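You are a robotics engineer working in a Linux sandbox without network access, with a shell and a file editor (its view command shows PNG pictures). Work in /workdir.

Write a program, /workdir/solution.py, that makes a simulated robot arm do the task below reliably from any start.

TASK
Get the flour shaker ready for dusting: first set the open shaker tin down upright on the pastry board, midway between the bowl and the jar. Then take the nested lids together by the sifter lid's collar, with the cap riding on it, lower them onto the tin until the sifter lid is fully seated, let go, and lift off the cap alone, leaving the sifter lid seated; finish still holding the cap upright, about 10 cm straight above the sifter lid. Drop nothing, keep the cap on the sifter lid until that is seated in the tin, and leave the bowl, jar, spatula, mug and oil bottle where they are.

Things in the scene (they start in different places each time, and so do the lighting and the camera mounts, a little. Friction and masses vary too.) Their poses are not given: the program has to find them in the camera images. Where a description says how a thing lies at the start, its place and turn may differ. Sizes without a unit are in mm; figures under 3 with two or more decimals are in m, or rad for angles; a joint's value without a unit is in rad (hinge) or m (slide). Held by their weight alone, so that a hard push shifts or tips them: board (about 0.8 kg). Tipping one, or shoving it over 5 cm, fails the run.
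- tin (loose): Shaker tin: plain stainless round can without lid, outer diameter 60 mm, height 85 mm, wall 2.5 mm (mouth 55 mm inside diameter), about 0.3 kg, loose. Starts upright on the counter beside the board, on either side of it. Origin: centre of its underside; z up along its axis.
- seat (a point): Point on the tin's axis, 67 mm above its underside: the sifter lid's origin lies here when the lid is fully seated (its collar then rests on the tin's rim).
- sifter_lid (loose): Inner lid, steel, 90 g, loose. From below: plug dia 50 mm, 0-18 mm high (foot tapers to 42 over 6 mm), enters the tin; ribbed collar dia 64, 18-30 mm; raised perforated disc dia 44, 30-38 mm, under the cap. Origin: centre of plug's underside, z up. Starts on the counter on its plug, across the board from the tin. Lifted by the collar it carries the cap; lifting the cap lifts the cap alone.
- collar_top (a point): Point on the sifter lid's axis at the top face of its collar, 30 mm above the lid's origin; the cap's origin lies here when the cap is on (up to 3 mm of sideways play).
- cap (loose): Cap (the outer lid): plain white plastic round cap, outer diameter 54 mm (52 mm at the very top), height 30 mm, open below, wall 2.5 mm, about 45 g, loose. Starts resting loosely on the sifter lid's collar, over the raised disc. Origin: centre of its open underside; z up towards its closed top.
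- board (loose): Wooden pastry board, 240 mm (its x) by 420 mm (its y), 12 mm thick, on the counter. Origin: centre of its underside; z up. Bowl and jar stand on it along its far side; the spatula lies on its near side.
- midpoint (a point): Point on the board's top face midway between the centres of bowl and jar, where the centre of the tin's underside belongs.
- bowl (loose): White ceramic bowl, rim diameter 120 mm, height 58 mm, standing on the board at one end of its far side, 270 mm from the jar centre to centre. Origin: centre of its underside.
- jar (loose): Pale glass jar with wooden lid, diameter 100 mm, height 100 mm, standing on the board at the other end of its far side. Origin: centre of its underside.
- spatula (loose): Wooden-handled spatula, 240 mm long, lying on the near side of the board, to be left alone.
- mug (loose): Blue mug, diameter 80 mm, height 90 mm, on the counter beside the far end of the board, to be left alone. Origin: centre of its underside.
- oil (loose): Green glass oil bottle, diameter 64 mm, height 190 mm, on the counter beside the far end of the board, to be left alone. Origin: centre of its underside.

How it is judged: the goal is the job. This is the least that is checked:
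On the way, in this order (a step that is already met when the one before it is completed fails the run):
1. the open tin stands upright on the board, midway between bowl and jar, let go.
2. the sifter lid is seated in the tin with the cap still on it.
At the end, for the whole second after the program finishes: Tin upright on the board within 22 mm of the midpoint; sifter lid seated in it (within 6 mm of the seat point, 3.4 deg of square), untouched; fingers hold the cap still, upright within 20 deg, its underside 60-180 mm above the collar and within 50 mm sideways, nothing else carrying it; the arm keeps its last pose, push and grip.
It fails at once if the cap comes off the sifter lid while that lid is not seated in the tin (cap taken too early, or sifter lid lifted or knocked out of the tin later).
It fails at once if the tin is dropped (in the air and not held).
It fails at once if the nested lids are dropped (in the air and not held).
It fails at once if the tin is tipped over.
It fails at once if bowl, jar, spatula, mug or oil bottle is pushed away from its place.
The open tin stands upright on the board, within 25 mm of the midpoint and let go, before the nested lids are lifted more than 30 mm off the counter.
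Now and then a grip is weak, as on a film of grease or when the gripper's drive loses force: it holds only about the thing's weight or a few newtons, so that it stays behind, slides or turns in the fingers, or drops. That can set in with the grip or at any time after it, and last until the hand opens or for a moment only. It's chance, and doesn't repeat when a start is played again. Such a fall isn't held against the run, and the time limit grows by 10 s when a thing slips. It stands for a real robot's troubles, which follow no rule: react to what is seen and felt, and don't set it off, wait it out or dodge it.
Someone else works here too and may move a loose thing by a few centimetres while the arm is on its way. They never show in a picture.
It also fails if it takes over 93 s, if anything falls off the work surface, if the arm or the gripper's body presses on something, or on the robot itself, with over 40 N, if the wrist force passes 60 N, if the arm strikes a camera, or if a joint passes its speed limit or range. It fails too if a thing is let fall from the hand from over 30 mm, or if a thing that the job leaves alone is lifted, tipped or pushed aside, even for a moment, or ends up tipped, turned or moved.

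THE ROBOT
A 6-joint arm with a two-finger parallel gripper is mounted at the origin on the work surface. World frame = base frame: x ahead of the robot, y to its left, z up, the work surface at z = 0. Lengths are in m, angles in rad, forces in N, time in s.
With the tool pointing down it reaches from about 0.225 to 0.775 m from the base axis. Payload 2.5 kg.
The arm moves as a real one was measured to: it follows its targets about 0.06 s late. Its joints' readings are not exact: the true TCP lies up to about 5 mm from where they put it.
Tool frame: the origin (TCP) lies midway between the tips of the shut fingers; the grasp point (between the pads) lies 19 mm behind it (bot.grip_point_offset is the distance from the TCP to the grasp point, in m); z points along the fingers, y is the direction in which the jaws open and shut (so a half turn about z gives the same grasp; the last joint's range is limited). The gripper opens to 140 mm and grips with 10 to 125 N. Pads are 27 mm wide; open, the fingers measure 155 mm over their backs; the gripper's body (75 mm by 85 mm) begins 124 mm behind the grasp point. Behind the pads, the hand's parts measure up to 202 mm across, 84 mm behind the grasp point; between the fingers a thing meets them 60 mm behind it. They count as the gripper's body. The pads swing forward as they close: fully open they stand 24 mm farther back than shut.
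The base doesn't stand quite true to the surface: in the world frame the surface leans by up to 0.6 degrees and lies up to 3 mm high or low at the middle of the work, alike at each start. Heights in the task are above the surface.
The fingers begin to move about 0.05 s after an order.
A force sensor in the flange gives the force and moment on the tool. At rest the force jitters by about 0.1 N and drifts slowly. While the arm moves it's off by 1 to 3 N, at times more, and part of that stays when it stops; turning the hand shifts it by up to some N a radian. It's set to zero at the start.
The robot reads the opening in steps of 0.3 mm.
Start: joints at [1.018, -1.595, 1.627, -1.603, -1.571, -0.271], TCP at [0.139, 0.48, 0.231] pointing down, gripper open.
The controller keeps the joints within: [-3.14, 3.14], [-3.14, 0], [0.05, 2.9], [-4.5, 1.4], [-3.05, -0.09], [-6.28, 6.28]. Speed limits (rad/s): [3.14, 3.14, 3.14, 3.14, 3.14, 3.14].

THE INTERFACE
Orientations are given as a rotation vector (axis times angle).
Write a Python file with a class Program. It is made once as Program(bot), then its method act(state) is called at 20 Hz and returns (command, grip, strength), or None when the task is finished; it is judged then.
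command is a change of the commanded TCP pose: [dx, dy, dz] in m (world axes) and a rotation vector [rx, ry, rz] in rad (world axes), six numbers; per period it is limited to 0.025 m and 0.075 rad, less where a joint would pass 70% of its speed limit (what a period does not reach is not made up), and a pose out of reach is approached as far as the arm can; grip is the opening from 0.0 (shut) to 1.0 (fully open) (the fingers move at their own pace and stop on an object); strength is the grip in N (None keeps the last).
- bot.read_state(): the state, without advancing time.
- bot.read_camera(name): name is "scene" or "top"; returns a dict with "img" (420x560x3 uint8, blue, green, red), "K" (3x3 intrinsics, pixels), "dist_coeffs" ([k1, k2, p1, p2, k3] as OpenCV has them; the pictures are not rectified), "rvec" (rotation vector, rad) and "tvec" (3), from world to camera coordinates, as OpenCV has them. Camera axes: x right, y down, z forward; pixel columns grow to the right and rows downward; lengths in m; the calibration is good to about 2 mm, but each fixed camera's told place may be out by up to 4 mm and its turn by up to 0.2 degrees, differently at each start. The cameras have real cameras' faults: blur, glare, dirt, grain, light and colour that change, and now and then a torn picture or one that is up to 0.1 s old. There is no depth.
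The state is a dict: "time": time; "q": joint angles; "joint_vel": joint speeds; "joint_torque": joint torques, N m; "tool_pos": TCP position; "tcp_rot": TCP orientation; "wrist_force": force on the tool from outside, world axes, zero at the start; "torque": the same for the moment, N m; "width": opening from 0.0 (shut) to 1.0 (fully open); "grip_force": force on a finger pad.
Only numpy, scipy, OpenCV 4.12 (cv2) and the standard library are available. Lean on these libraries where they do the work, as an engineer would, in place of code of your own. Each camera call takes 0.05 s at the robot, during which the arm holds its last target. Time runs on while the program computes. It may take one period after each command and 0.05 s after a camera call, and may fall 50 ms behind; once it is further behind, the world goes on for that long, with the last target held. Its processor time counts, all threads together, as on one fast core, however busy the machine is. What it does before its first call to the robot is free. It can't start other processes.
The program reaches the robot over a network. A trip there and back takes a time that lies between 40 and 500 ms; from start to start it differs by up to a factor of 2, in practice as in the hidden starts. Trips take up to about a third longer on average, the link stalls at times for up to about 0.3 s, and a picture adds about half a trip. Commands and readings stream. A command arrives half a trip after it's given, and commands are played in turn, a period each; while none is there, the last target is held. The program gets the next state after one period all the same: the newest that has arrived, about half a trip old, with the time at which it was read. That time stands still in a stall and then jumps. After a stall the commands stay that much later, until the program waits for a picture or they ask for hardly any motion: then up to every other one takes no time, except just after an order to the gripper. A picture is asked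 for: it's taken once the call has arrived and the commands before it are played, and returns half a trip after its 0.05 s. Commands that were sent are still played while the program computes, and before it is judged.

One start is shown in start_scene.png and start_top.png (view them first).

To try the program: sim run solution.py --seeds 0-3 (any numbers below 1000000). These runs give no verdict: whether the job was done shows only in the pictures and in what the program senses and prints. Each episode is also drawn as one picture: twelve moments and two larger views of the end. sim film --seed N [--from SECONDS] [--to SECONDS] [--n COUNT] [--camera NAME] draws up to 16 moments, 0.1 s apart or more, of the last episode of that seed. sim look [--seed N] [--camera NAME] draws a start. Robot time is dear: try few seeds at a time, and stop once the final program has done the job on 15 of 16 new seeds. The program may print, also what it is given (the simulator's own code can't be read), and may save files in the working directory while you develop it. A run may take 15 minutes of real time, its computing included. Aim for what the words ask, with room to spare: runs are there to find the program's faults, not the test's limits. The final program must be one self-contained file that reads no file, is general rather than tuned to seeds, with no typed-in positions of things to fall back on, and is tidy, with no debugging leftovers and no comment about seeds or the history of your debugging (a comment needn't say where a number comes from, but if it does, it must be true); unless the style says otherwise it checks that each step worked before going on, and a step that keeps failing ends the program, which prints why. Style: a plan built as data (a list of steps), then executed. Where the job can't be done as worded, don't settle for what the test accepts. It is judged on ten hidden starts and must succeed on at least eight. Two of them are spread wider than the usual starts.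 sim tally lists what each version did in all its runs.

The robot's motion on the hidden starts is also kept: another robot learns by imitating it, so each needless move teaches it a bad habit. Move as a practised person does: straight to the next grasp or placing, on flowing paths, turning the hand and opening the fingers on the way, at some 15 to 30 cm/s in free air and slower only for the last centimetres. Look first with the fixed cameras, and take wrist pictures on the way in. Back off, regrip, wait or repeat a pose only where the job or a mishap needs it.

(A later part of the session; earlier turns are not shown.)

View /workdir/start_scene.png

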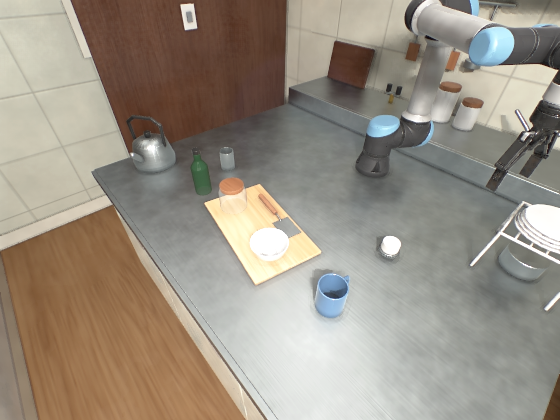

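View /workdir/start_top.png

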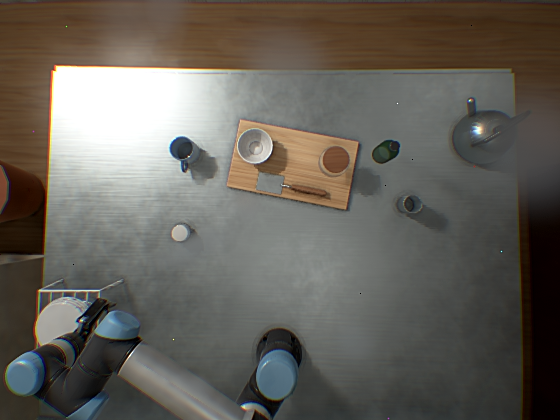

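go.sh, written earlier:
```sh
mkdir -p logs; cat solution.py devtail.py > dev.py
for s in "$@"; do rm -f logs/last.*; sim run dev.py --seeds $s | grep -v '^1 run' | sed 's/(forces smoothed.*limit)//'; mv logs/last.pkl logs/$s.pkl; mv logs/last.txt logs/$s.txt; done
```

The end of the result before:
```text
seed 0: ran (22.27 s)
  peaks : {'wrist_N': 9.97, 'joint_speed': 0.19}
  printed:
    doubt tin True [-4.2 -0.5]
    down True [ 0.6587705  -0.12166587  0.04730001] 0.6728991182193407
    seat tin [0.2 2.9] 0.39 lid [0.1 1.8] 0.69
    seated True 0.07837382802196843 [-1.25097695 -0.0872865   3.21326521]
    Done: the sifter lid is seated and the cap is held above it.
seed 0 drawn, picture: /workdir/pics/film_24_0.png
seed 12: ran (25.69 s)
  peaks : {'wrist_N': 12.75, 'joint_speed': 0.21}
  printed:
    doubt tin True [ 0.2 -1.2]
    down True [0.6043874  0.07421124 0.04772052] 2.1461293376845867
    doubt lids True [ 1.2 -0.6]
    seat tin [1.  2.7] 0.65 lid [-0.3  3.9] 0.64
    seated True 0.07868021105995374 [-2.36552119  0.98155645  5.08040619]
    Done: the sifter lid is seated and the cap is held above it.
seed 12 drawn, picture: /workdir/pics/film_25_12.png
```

View /workdir/pics/film_25_12.png

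```bash
cd /workdir; awk 'NR%3==1' logs/0.txt; bash go.sh 1 2 3 4 5 11
```

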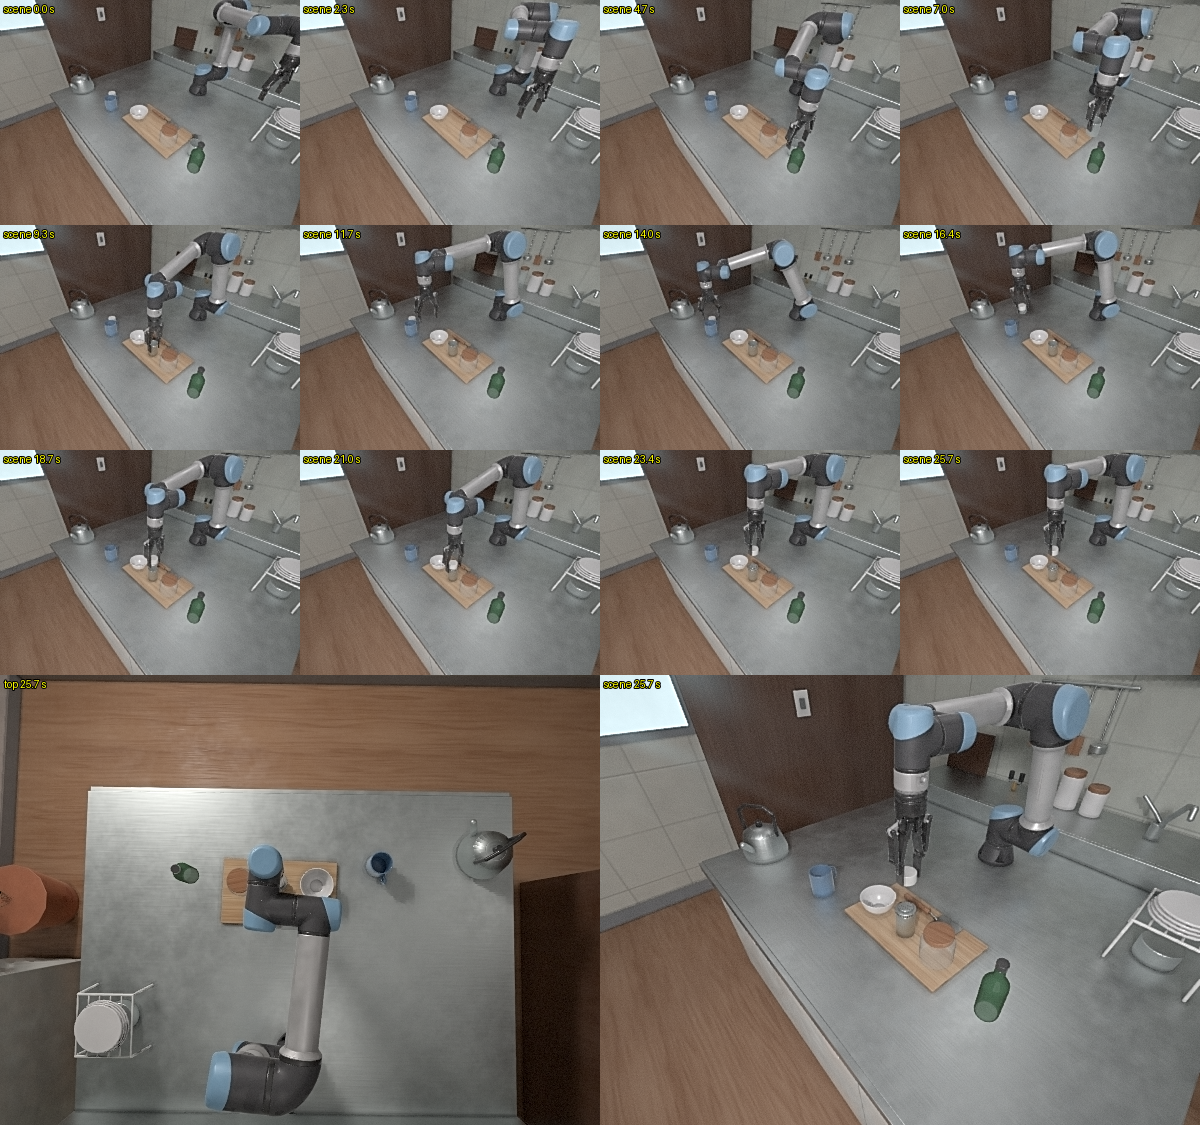

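```text
0 0.00 survey all cmd 139.0 480.3 226.8 -16 pos 139.0 480.3 226.8 o140 w140.0 g0.0 F 0.0 0.0 0.0 M -0.00 -0.00
3 0.57 reach tin cmd 143.1 479.7 226.8 -16 pos 139.0 480.3 226.8 o99 w140.0 g0.0 F -0.1 -0.4 -0.1 M -0.00 -0.00
6 0.72 reach tin cmd 161.2 476.8 226.8 -16 pos 139.4 480.2 226.8 o99 w128.0 g0.0 F -0.7 0.3 -0.7 M 0.03 0.06
9 0.88 reach tin cmd 194.6 471.6 226.8 -16 pos 147.0 479.0 226.9 o99 w99.2 g0.0 F -1.7 0.4 -0.4 M 0.03 0.16
12 1.01 reach tin cmd 235.9 465.1 226.8 -16 pos 166.4 476.1 226.8 o99 w98.9 g0.0 F -1.0 0.8 -1.1 M 0.02 0.18
15 1.18 reach tin cmd 277.3 458.6 225.9 -16 pos 206.4 469.8 226.9 o99 w98.9 g0.0 F -0.4 -0.7 -0.2 M 0.02 0.04
18 1.32 reach tin cmd 318.7 452.1 222.4 -16 pos 247.9 463.3 226.7 o99 w98.9 g0.0 F -1.8 0.2 -0.3 M -0.00 0.02
21 1.48 reach tin cmd 359.3 445.7 214.2 -16 pos 289.5 456.8 225.3 o99 w98.9 g0.0 F -0.9 0.7 0.0 M 0.00 0.03
24 1.63 reach tin cmd 397.3 439.8 197.7 -16 pos 333.0 450.0 220.2 o99 w98.9 g0.0 F -0.1 -0.0 1.6 M -0.01 0.00
27 1.78 reach tin cmd 425.5 435.3 167.5 -16 pos 373.1 443.7 209.7 o99 w98.9 g0.0 F -2.8 1.1 0.4 M 0.01 0.00
30 1.92 reach tin cmd 436.9 433.5 133.1 -16 pos 405.3 438.7 191.8 o99 w98.9 g0.0 F 2.0 0.2 1.4 M -0.02 -0.13
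33 2.08 reach tin cmd 439.0 433.2 111.8 -16 pos 430.4 434.6 156.9 o99 w98.9 g0.0 F 0.4 -0.1 -0.4 M -0.03 -0.13
36 2.23 reach tin cmd 439.1 433.2 105.3 -16 pos 438.0 433.1 123.9 o99 w98.9 g0.0 F -0.7 0.9 -0.8 M -0.01 -0.01
39 2.91 grasp tin cmd 437.7 433.0 104.7 -16 pos 439.1 433.2 105.0 o99 w98.9 g0.0 F -0.0 -0.3 -0.3 M -0.01 -0.00
42 3.05 grasp tin cmd 434.8 432.7 94.1 -16 pos 439.0 433.2 105.0 o99 w98.9 g0.0 F 0.5 -0.1 -0.5 M -0.00 -0.03
45 3.22 grasp tin cmd 434.8 432.7 79.1 -16 pos 436.3 432.9 102.4 o99 w98.9 g0.0 F -0.4 -0.5 1.8 M 0.00 0.04
48 3.37 grasp tin cmd 434.8 432.7 64.1 -16 pos 434.9 432.7 89.0 o99 w98.9 g0.0 F -0.9 -1.5 -0.2 M -0.03 0.04
51 3.51 grasp tin cmd 434.8 432.7 49.1 -16 pos 434.8 432.7 74.7 o99 w98.9 g0.0 F 0.2 1.0 -1.0 M 0.02 0.02
54 3.66 grasp tin cmd 434.8 432.7 37.7 -16 pos 434.8 432.7 59.7 o99 w98.9 g0.0 F -0.8 -0.3 -0.8 M 0.00 0.01
57 3.80 grasp tin cmd 434.8 432.7 36.0 -16 pos 434.8 432.6 45.7 o99 w98.9 g0.0 F -0.1 -0.5 0.2 M -0.01 0.02
60 3.96 grasp tin cmd 434.8 432.7 36.0 -16 pos 434.7 432.5 36.5 o83 w98.9 g0.0 F -1.0 0.6 -0.6 M 0.01 0.05
63 4.12 grasp tin cmd 434.8 432.7 36.0 -16 pos 434.8 432.6 35.9 o66 w92.9 g0.0 F -0.6 0.6 -0.0 M 0.03 0.01
66 4.27 grasp tin cmd 434.8 432.7 36.0 -16 pos 434.8 432.7 36.0 o50 w76.4 g1.5 F -1.0 0.9 1.1 M -0.08 -0.47
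69 4.40 grasp tin cmd 434.8 432.7 36.0 -16 pos 435.1 432.7 36.2 o50 w61.4 g0.0 F -1.0 1.3 -0.3 M 0.10 -0.03
72 4.56 carry tin cmd 434.8 432.7 40.1 -16 pos 435.0 432.8 36.2 o50 w59.5 g12.7 F -0.4 0.8 2.1 M -0.03 0.12
75 4.72 carry tin cmd 434.8 432.7 53.8 -16 pos 434.7 432.6 36.4 o50 w59.5 g12.6 F -0.4 0.5 -4.4 M -0.00 0.02
78 4.86 carry tin cmd 434.8 432.7 68.8 -16 pos 434.4 432.4 43.1 o50 w59.5 g12.6 F -0.2 -0.8 -5.6 M -0.03 0.02
81 5.00 carry tin cmd 434.8 432.4 84.7 -16 pos 434.6 432.5 57.0 o50 w59.5 g12.6 F -0.2 -0.4 -4.4 M -0.00 0.02
84 5.15 carry tin cmd 434.3 418.6 104.0 -16 pos 434.6 432.5 72.0 o50 w59.5 g12.6 F -2.7 -0.6 -5.2 M -0.00 0.04
87 5.31 carry tin cmd 434.2 383.0 115.6 -16 pos 434.4 430.3 89.9 o50 w59.5 g12.6 F 0.7 1.2 -6.4 M 0.36 -0.02
90 5.47 carry tin cmd 436.0 341.2 119.7 -16 pos 434.0 407.7 108.6 o50 w59.5 g12.6 F -1.5 2.1 -3.0 M 0.28 0.01
93 5.61 carry tin cmd 440.0 299.4 120.9 -16 pos 434.5 370.8 117.0 o50 w59.5 g12.6 F -0.6 1.3 -3.1 M 0.04 0.05
96 5.77 carry tin cmd 446.5 258.0 121.0 -16 pos 437.0 326.6 120.1 o50 w59.5 g12.6 F 0.1 -0.6 -3.5 M 0.01 0.05
99 5.91 carry tin cmd 455.7 217.0 121.0 -16 pos 441.5 287.2 120.7 o50 w59.5 g12.6 F 0.0 -0.4 -3.3 M -0.00 0.06
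102 6.07 carry tin cmd 467.6 176.7 121.0 -16 pos 449.3 243.6 120.7 o50 w59.5 g12.6 F -0.4 1.8 -3.3 M -0.00 0.03
105 6.21 carry tin cmd 481.8 137.2 121.0 -16 pos 458.8 205.2 120.7 o50 w59.5 g12.6 F -1.8 -0.9 -3.6 M -0.02 0.04
108 6.36 carry tin cmd 498.2 98.6 121.0 -16 pos 471.4 165.1 120.8 o50 w59.5 g12.6 F -0.9 -0.5 -3.9 M -0.01 0.05
111 6.51 carry tin cmd 516.9 60.9 121.0 -16 pos 486.2 125.9 120.7 o50 w59.5 g12.6 F -3.4 -0.4 -4.8 M -0.01 0.06
114 6.66 carry tin cmd 537.9 24.6 121.0 -16 pos 503.3 87.6 120.7 o50 w59.5 g12.6 F 1.6 1.0 -4.0 M 0.01 0.05
117 6.81 carry tin cmd 561.2 -10.3 121.0 -16 pos 522.7 50.3 120.7 o50 w59.5 g12.6 F -0.2 -1.0 -4.4 M -0.03 0.06
120 6.95 carry tin cmd 586.7 -43.7 120.3 -16 pos 543.0 16.3 120.7 o50 w59.5 g12.6 F -1.7 -0.1 -2.9 M -0.05 0.09
123 7.09 carry tin cmd 613.9 -75.5 117.1 -16 pos 565.5 -16.4 120.6 o50 w59.5 g12.6 F -1.9 1.3 -2.8 M -0.02 0.09
126 7.27 carry tin cmd 641.0 -104.3 107.5 -16 pos 595.9 -54.8 119.3 o50 w59.5 g12.6 F -1.5 1.9 -3.5 M 0.00 0.04
129 7.41 carry tin cmd 656.9 -119.8 88.5 -16 pos 622.0 -84.4 114.9 o50 w59.5 g12.6 F -1.2 1.3 -2.9 M -0.07 0.02
132 7.57 carry tin cmd 659.0 -121.8 74.1 -16 pos 648.1 -111.6 101.2 o50 w59.5 g12.6 F 1.1 -0.5 -4.1 M -0.27 -0.18
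135 7.71 carry tin cmd 659.0 -121.8 66.4 -16 pos 657.7 -121.1 82.5 o50 w59.5 g12.6 F -0.0 0.5 -5.5 M -0.18 -0.12
138 7.86 carry tin cmd 659.0 -121.8 58.9 -16 pos 658.6 -121.7 71.0 o50 w59.5 g12.6 F 0.6 0.1 -2.9 M -0.02 0.01
141 8.01 carry tin cmd 659.0 -121.8 51.8 -16 pos 658.7 -121.7 63.7 o50 w59.5 g12.6 F -0.8 -0.0 -3.6 M -0.01 0.03
144 8.16 carry tin cmd 659.0 -121.8 50.0 -16 pos 658.7 -121.7 56.3 o50 w59.5 g12.6 F -0.7 0.0 -4.0 M -0.02 0.01
147 8.31 set_down tin cmd 659.0 -121.8 49.7 -16 pos 658.6 -121.6 50.3 o50 w59.5 g12.6 F -1.2 -0.0 -3.8 M -0.00 0.07
150 8.46 set_down tin cmd 659.0 -121.8 48.8 -16 pos 658.7 -121.6 49.5 o50 w59.5 g12.6 F -0.7 0.0 -3.1 M -0.02 0.04
153 8.61 set_down tin cmd 659.0 -121.8 47.9 -16 pos 658.7 -121.7 49.0 o50 w59.5 g12.6 F -0.7 -0.4 -3.7 M -0.03 0.04
156 8.76 set_down tin cmd 659.0 -121.8 47.0 -16 pos 658.7 -121.7 48.1 o50 w59.5 g12.6 F -0.0 0.4 -3.6 M -0.02 0.04
159 8.92 set_down tin cmd 659.0 -121.8 46.4 -16 pos 658.8 -121.7 47.3 o85 w59.5 g12.9 F -1.3 0.7 0.7 M 0.12 0.36
162 9.06 set_down tin cmd 659.0 -121.8 46.4 -16 pos 659.1 -121.8 47.1 o85 w59.5 g13.3 F -3.2 1.1 7.9 M 0.29 1.08
165 9.22 reach lids cmd 659.0 -121.8 48.0 -16 pos 659.0 -121.8 46.5 o103 w83.3 g0.0 F -0.8 -0.3 0.5 M -0.02 0.06
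168 9.35 reach lids cmd 659.0 -121.8 61.0 -16 pos 659.0 -121.8 46.4 o103 w84.9 g0.0 F -0.4 -0.0 0.2 M -0.01 0.03
171 9.45 reach lids cmd 659.0 -121.8 88.1 -16 pos 658.9 -121.7 47.6 o103 w102.2 g0.0 F -0.8 0.1 -0.5 M -0.02 0.05
174 9.66 reach lids cmd 657.4 -124.3 112.3 -16 pos 658.8 -121.7 63.4 o103 w103.0 g0.0 F -0.0 -1.3 -2.0 M -0.04 0.06
177 9.81 reach lids cmd 644.2 -145.1 127.9 -16 pos 659.0 -121.8 89.8 o103 w103.0 g0.0 F -0.2 -0.3 0.2 M -0.03 0.00
180 9.96 reach lids cmd 622.8 -178.8 135.8 -16 pos 656.7 -125.5 113.7 o103 w103.0 g0.0 F -1.0 0.7 -0.9 M 0.10 -0.04
183 10.12 reach lids cmd 600.4 -214.1 139.4 -16 pos 641.8 -149.0 129.2 o103 w103.0 g0.0 F 2.3 1.0 -2.1 M 0.08 -0.08
186 10.27 reach lids cmd 577.9 -249.6 140.8 -16 pos 620.1 -183.2 136.5 o103 w103.0 g0.0 F -1.7 -0.3 -1.2 M -0.03 0.04
189 10.41 reach lids cmd 555.4 -285.0 139.9 -16 pos 598.9 -216.6 139.6 o103 w103.0 g0.0 F -1.8 1.1 0.5 M -0.02 0.03
192 10.57 reach lids cmd 533.0 -320.3 136.4 -16 pos 575.1 -254.1 140.8 o103 w103.0 g0.0 F 0.0 -0.8 0.3 M -0.02 0.01
195 10.71 reach lids cmd 510.8 -355.2 129.1 -16 pos 553.9 -287.6 139.7 o103 w103.0 g0.0 F -0.1 -1.1 1.7 M -0.01 0.04
198 10.86 reach lids cmd 491.5 -385.6 113.1 -16 pos 531.5 -322.9 136.0 o103 w103.0 g0.0 F -1.3 -0.6 -0.5 M 0.00 0.03
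201 11.01 reach lids cmd 483.5 -398.2 91.6 -16 pos 509.5 -357.7 128.3 o103 w103.0 g0.0 F -0.2 -0.4 0.2 M -0.03 0.03
204 11.17 reach lids cmd 482.7 -399.5 81.0 -16 pos 490.1 -388.1 110.4 o103 w103.0 g0.0 F -2.9 -0.3 -0.6 M -0.20 0.13
207 11.31 grasp lids cmd 482.7 -399.5 79.7 -16 pos 483.2 -398.4 90.6 o103 w103.0 g0.0 F -0.8 -1.0 -0.6 M -0.07 0.07
210 11.77 grasp lids cmd 482.7 -399.5 71.9 -16 pos 482.7 -399.5 80.0 o103 w103.0 g0.0 F -0.3 0.3 -0.3 M 0.00 0.03
213 11.92 grasp lids cmd 482.7 -399.5 57.1 -16 pos 482.9 -399.6 78.0 o103 w103.0 g0.0 F 1.1 0.4 1.0 M 0.01 0.01
216 12.07 grasp lids cmd 482.7 -399.5 42.1 -16 pos 482.8 -399.6 66.3 o103 w103.0 g0.0 F 0.4 -0.1 -0.4 M -0.00 0.01
219 12.22 grasp lids cmd 482.7 -399.5 27.1 -16 pos 482.8 -399.5 51.1 o103 w103.0 g0.0 F -0.5 0.4 0.8 M -0.01 0.03
222 12.38 grasp lids cmd 482.7 -399.5 15.1 -16 pos 482.8 -399.5 36.1 o103 w103.0 g0.0 F -0.9 0.4 -0.3 M -0.02 0.05
225 12.52 grasp lids cmd 482.7 -399.5 13.0 -16 pos 482.7 -399.4 22.2 o103 w103.0 g0.0 F -0.4 1.4 -1.0 M 0.00 0.03
228 12.68 grasp lids cmd 482.7 -399.5 13.0 -16 pos 482.6 -399.3 13.4 o88 w103.0 g0.0 F -0.6 0.1 -1.0 M 0.01 0.04
231 12.82 grasp lids cmd 482.7 -399.5 13.0 -16 pos 482.7 -399.5 12.9 o72 w97.3 g0.0 F -0.0 0.5 -0.5 M 0.01 0.01
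234 12.97 grasp lids cmd 482.7 -399.5 13.0 -16 pos 482.7 -399.5 13.0 o57 w80.3 g0.0 F 0.1 0.5 -0.2 M -0.01 0.02
237 13.12 grasp lids cmd 482.7 -399.5 13.0 -16 pos 482.7 -399.5 13.0 o57 w64.9 g0.0 F 0.1 0.3 0.0 M -0.01 0.02
240 13.27 carry lids cmd 482.7 -399.5 17.1 -16 pos 482.8 -399.6 13.2 o57 w63.0 g12.4 F 0.1 0.5 1.2 M -0.03 -0.01
243 13.43 carry lids cmd 482.7 -399.5 30.9 -16 pos 482.6 -399.4 13.5 o57 w63.0 g12.4 F -0.4 1.2 -1.8 M 0.02 0.05
246 13.55 carry lids cmd 482.9 -399.2 48.6 -16 pos 482.5 -399.2 19.6 o57 w63.0 g12.4 F -0.6 1.0 -2.8 M -0.00 0.04
249 13.72 carry lids cmd 486.3 -393.9 78.9 -16 pos 482.7 -399.3 36.1 o57 w63.0 g12.4 F -0.6 1.1 -2.9 M -0.01 0.02
252 13.86 carry lids cmd 498.7 -374.3 112.3 -16 pos 483.2 -398.2 55.9 o57 w63.0 g12.4 F -1.8 0.1 -2.5 M -0.06 0.10
255 14.02 carry lids cmd 518.4 -343.3 132.3 -16 pos 488.8 -389.6 89.0 o57 w63.0 g12.4 F -2.6 -1.2 -1.5 M -0.22 0.15
258 14.17 carry lids cmd 540.2 -309.0 142.5 -16 pos 504.2 -366.1 119.4 o57 w63.0 g12.4 F -1.0 0.3 1.3 M -0.12 0.09
261 14.32 carry lids cmd 562.5 -273.8 147.4 -16 pos 525.9 -331.7 136.6 o57 w63.0 g12.4 F -0.5 0.4 -1.9 M -0.03 0.04
264 14.47 carry lids cmd 585.0 -238.3 149.0 -16 pos 548.0 -296.8 144.6 o57 w63.0 g12.4 F -0.3 0.1 -1.0 M -0.03 0.03
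267 14.62 carry lids cmd 607.5 -202.9 148.3 -16 pos 569.1 -263.4 148.1 o57 w63.0 g12.4 F -1.1 -0.7 -1.7 M -0.01 0.04
270 14.76 carry lids cmd 629.9 -167.6 146.0 -16 pos 590.3 -229.9 148.8 o57 w63.0 g12.4 F -0.8 0.1 -1.2 M -0.01 0.03
273 14.93 carry lids cmd 648.3 -138.5 141.5 -16 pos 615.3 -190.6 147.6 o57 w63.0 g12.4 F -0.6 -1.1 -2.7 M 0.00 0.03
276 15.06 carry lids cmd 657.9 -123.5 134.3 -16 pos 634.8 -159.9 145.0 o57 w63.0 g12.4 F -0.8 1.2 -0.5 M 0.10 -0.04
279 15.22 carry lids cmd 659.0 -121.8 130.0 -16 pos 652.6 -131.6 139.1 o57 w63.0 g12.4 F 0.3 1.7 -1.4 M 0.13 -0.06
282 15.37 carry lids cmd 659.0 -121.8 130.0 -16 pos 658.5 -122.0 132.1 o57 w63.0 g12.4 F -0.0 0.5 -2.8 M 0.12 -0.05
285 15.79 seat lids cmd 659.0 -121.6 125.9 -16 pos 658.9 -121.7 129.8 o57 w63.0 g12.4 F -0.2 0.1 -2.0 M -0.01 0.03
288 15.93 seat lids cmd 659.2 -121.1 114.2 -16 pos 659.0 -121.7 129.3 o57 w63.0 g12.4 F -0.1 0.9 -1.6 M 0.01 0.00
291 16.08 seat lids cmd 659.2 -121.0 108.2 -16 pos 659.1 -121.4 121.8 o57 w63.0 g12.4 F 0.6 0.3 -1.3 M 0.01 0.02
294 16.23 seat lids cmd 659.2 -121.0 102.9 -16 pos 659.0 -121.0 111.5 o57 w63.0 g12.4 F -0.5 0.4 -1.5 M 0.01 0.05
297 16.38 seat lids cmd 659.2 -121.0 97.7 -16 pos 659.1 -121.0 106.2 o57 w63.0 g12.4 F -0.6 0.8 -0.6 M 0.29 -0.20
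300 16.54 seat lids cmd 659.2 -121.0 94.1 -16 pos 659.1 -120.9 100.7 o57 w63.0 g12.4 F 0.3 1.1 -1.5 M 0.18 -0.15
303 16.68 seat lids cmd 659.2 -121.0 94.0 -16 pos 659.2 -120.9 96.7 o57 w63.0 g12.4 F -0.9 1.2 -1.6 M 0.20 -0.14
306 16.82 seat lids cmd 659.2 -121.0 93.4 -16 pos 659.1 -120.9 93.9 o57 w63.0 g12.4 F 0.5 0.9 -2.0 M 0.20 -0.15
309 16.98 seat lids cmd 659.2 -121.0 92.5 -16 pos 659.1 -120.9 93.8 o57 w63.0 g12.4 F 0.5 0.8 -1.5 M 0.18 -0.11
312 17.13 seat lids cmd 659.2 -121.0 91.8 -16 pos 659.2 -120.9 93.1 o57 w63.0 g12.4 F 0.2 0.9 -0.7 M 0.18 -0.12
315 17.29 seat lids cmd 659.2 -121.0 91.0 -16 pos 659.1 -120.9 92.3 o57 w63.0 g12.4 F 0.1 0.2 -1.6 M 0.18 -0.14
318 17.43 seat lids cmd 659.2 -121.0 90.3 -16 pos 659.2 -120.9 91.6 o57 w63.0 g12.5 F -0.0 0.2 -0.1 M 0.20 -0.14
321 17.58 seat lids cmd 659.2 -121.0 90.2 -16 pos 659.4 -121.0 91.3 o89 w63.0 g12.8 F -1.8 0.0 4.4 M 0.17 0.18
324 17.73 seat lids cmd 659.2 -121.0 90.2 -16 pos 659.6 -121.2 91.2 o89 w63.0 g13.1 F -3.1 0.7 8.9 M 0.22 0.49
327 17.88 grasp cap cmd 659.2 -121.0 94.2 -16 pos 659.2 -121.0 90.2 o89 w88.8 g0.0 F -0.9 0.5 -0.6 M -0.00 0.04
330 18.03 grasp cap cmd 659.2 -121.0 106.9 -16 pos 659.1 -121.0 90.3 o89 w89.0 g0.0 F -0.4 0.4 -0.4 M -0.00 0.02
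333 18.18 grasp cap cmd 659.2 -121.0 111.4 -16 pos 659.0 -121.0 96.2 o89 w89.0 g0.0 F -1.3 -0.6 -2.4 M -0.01 0.04
336 18.33 grasp cap cmd 659.2 -121.0 111.4 -16 pos 659.3 -121.1 108.4 o79 w89.0 g0.0 F 0.1 -0.7 0.7 M -0.04 0.01
339 18.48 grasp cap cmd 659.2 -121.0 111.4 -16 pos 659.3 -121.1 111.5 o64 w89.0 g0.0 F -0.3 -0.3 0.0 M -0.03 0.03
342 18.62 grasp cap cmd 659.2 -121.0 111.4 -16 pos 659.2 -121.0 111.4 o49 w76.7 g0.0 F -0.4 -0.2 0.3 M -0.01 0.02
345 18.78 grasp cap cmd 659.2 -121.0 111.4 -16 pos 659.2 -121.0 111.4 o44 w59.7 g0.0 F -0.3 0.2 0.2 M -0.01 0.02
348 18.93 present cap cmd 659.2 -121.0 112.7 -16 pos 659.2 -121.1 111.5 o44 w53.4 g12.1 F 0.2 -0.5 1.1 M -0.04 0.00
351 19.07 present cap cmd 659.2 -121.0 119.6 -16 pos 659.2 -121.1 111.5 o44 w53.4 g12.1 F 0.3 -0.8 1.1 M -0.04 -0.00
354 19.22 present cap cmd 659.2 -121.0 127.6 -16 pos 659.0 -121.0 113.1 o44 w53.4 g12.0 F -0.4 0.9 -0.4 M 0.02 0.02
357 19.38 present cap cmd 659.2 -121.0 144.6 -16 pos 659.1 -121.0 120.9 o44 w53.4 g12.1 F -0.9 0.2 -1.8 M -0.00 0.04
360 19.52 present cap cmd 659.2 -121.0 173.1 -16 pos 659.0 -121.0 129.1 o44 w53.4 g12.1 F -0.2 -0.2 -1.5 M 0.00 0.01
363 19.68 present cap cmd 659.2 -121.0 198.9 -16 pos 659.0 -121.0 149.1 o44 w53.4 g12.1 F -0.8 0.7 -2.3 M -0.02 0.03
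366 19.84 present cap cmd 659.2 -121.0 210.2 -16 pos 659.2 -121.1 179.9 o44 w53.4 g12.1 F -1.8 -0.4 -1.8 M 0.02 0.04
369 19.98 present cap cmd 659.2 -121.0 211.4 -16 pos 659.4 -121.1 202.1 o44 w53.4 g12.1 F -0.0 -0.6 0.6 M -0.01 0.02
372 20.13 present cap cmd 659.2 -121.0 211.4 -16 pos 659.3 -121.1 210.9 o44 w53.4 g12.1 F -0.4 0.4 -0.2 M 0.01 0.03
375 20.28 present cap cmd 659.2 -121.0 211.4 -16 pos 659.2 -121.0 211.4 o44 w53.4 g12.1 F -0.7 -0.0 -0.9 M -0.01 0.03
seed 1: ran (10.22 s, 0.05 s of it while the program computed)
  peaks : {'wrist_N': 4.31, 'joint_speed': 0.38}
  printed:
    7.6 s, carry tin: lost
    Stopped: the job is not done.
seed 1 drawn, picture: /workdir/pics/film_26_1.png
seed 2: ran (9.84 s)
  peaks : {'wrist_N': 4.49, 'joint_speed': 0.21}; upsets: ['tin was moved 19 mm at 2.6 s']
  printed:
    doubt tin True [16.6 -8.2]
    7.0 s, carry tin: lost
    Stopped: the job is not done.
seed 2 drawn, picture: /workdir/pics/film_27_2.png
seed 3: ran (25.02 s, 0.05 s of it while the program computed)
  peaks : {'wrist_N': 16.16, 'joint_speed': 0.34}; upsets: ['tin was moved 25 mm at 3.4 s']
  printed:
    doubt tin True [-11.3  21.3]
    down True [0.51336681 0.07148166 0.04798097] 1.5501144371627635
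    seat tin [0.4 1. ] 0.57 lid [3.  3.4] 0.48
    seated True 0.07820928907883383 [-1.79550917  2.1422218   4.32152658]
    Done: the sifter lid is seated and the cap is held above it.
seed 3 drawn, picture: /workdir/pics/film_28_3.png
seed 4: ran (21.67 s)
  peaks : {'wrist_N': 14.99, 'joint_speed': 0.2}
  printed:
    down True [ 0.58504985 -0.0370316   0.04715912] 3.655504175978938
    doubt lids True [ 1.3 -0.9]
    seat tin [-2.6  2.1] 0.5 lid [-4.7 -2. ] 0.86
    seated True 0.07883380997090425 [-0.26543971  0.17859766  2.27266371]
    Done: the sifter lid is seated and the cap is held above it.
seed 4 drawn, picture: /workdir/pics/film_29_4.png
seed 5: ran (24.89 s, 0.06 s of it while the program computed)
  peaks : {'wrist_N': 10.53, 'joint_speed': 0.33}
  printed:
    down True [0.68222441 0.00365716 0.04747297] 2.958527903189393
    seat tin [0.1 2.4] 0.64 lid [0.1 0.6] 0.87
    seated True 0.0785095055148578 [0.7713217  0.22240134 2.67530122]
    Done: the sifter lid is seated and the cap is held above it.
seed 5 drawn, picture: /workdir/pics/film_30_5.png
seed 11: ran (24.31 s, 0.05 s of it while the program computed)
  peaks : {'wrist_N': 15.36, 'joint_speed': 0.22}
  printed:
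    down True [ 0.49170945 -0.08750322  0.04781635] 3.1382611305343877
    seat tin [-4.7 -4.7] 0.54 lid [-3.3 -1.3] 0.78
    seated True 0.0784432781848807 [-0.64907877  0.826505    3.81443218]
    Done: the sifter lid is seated and the cap is held above it.
seed 11 drawn, picture: /workdir/pics/film_31_11.png
```

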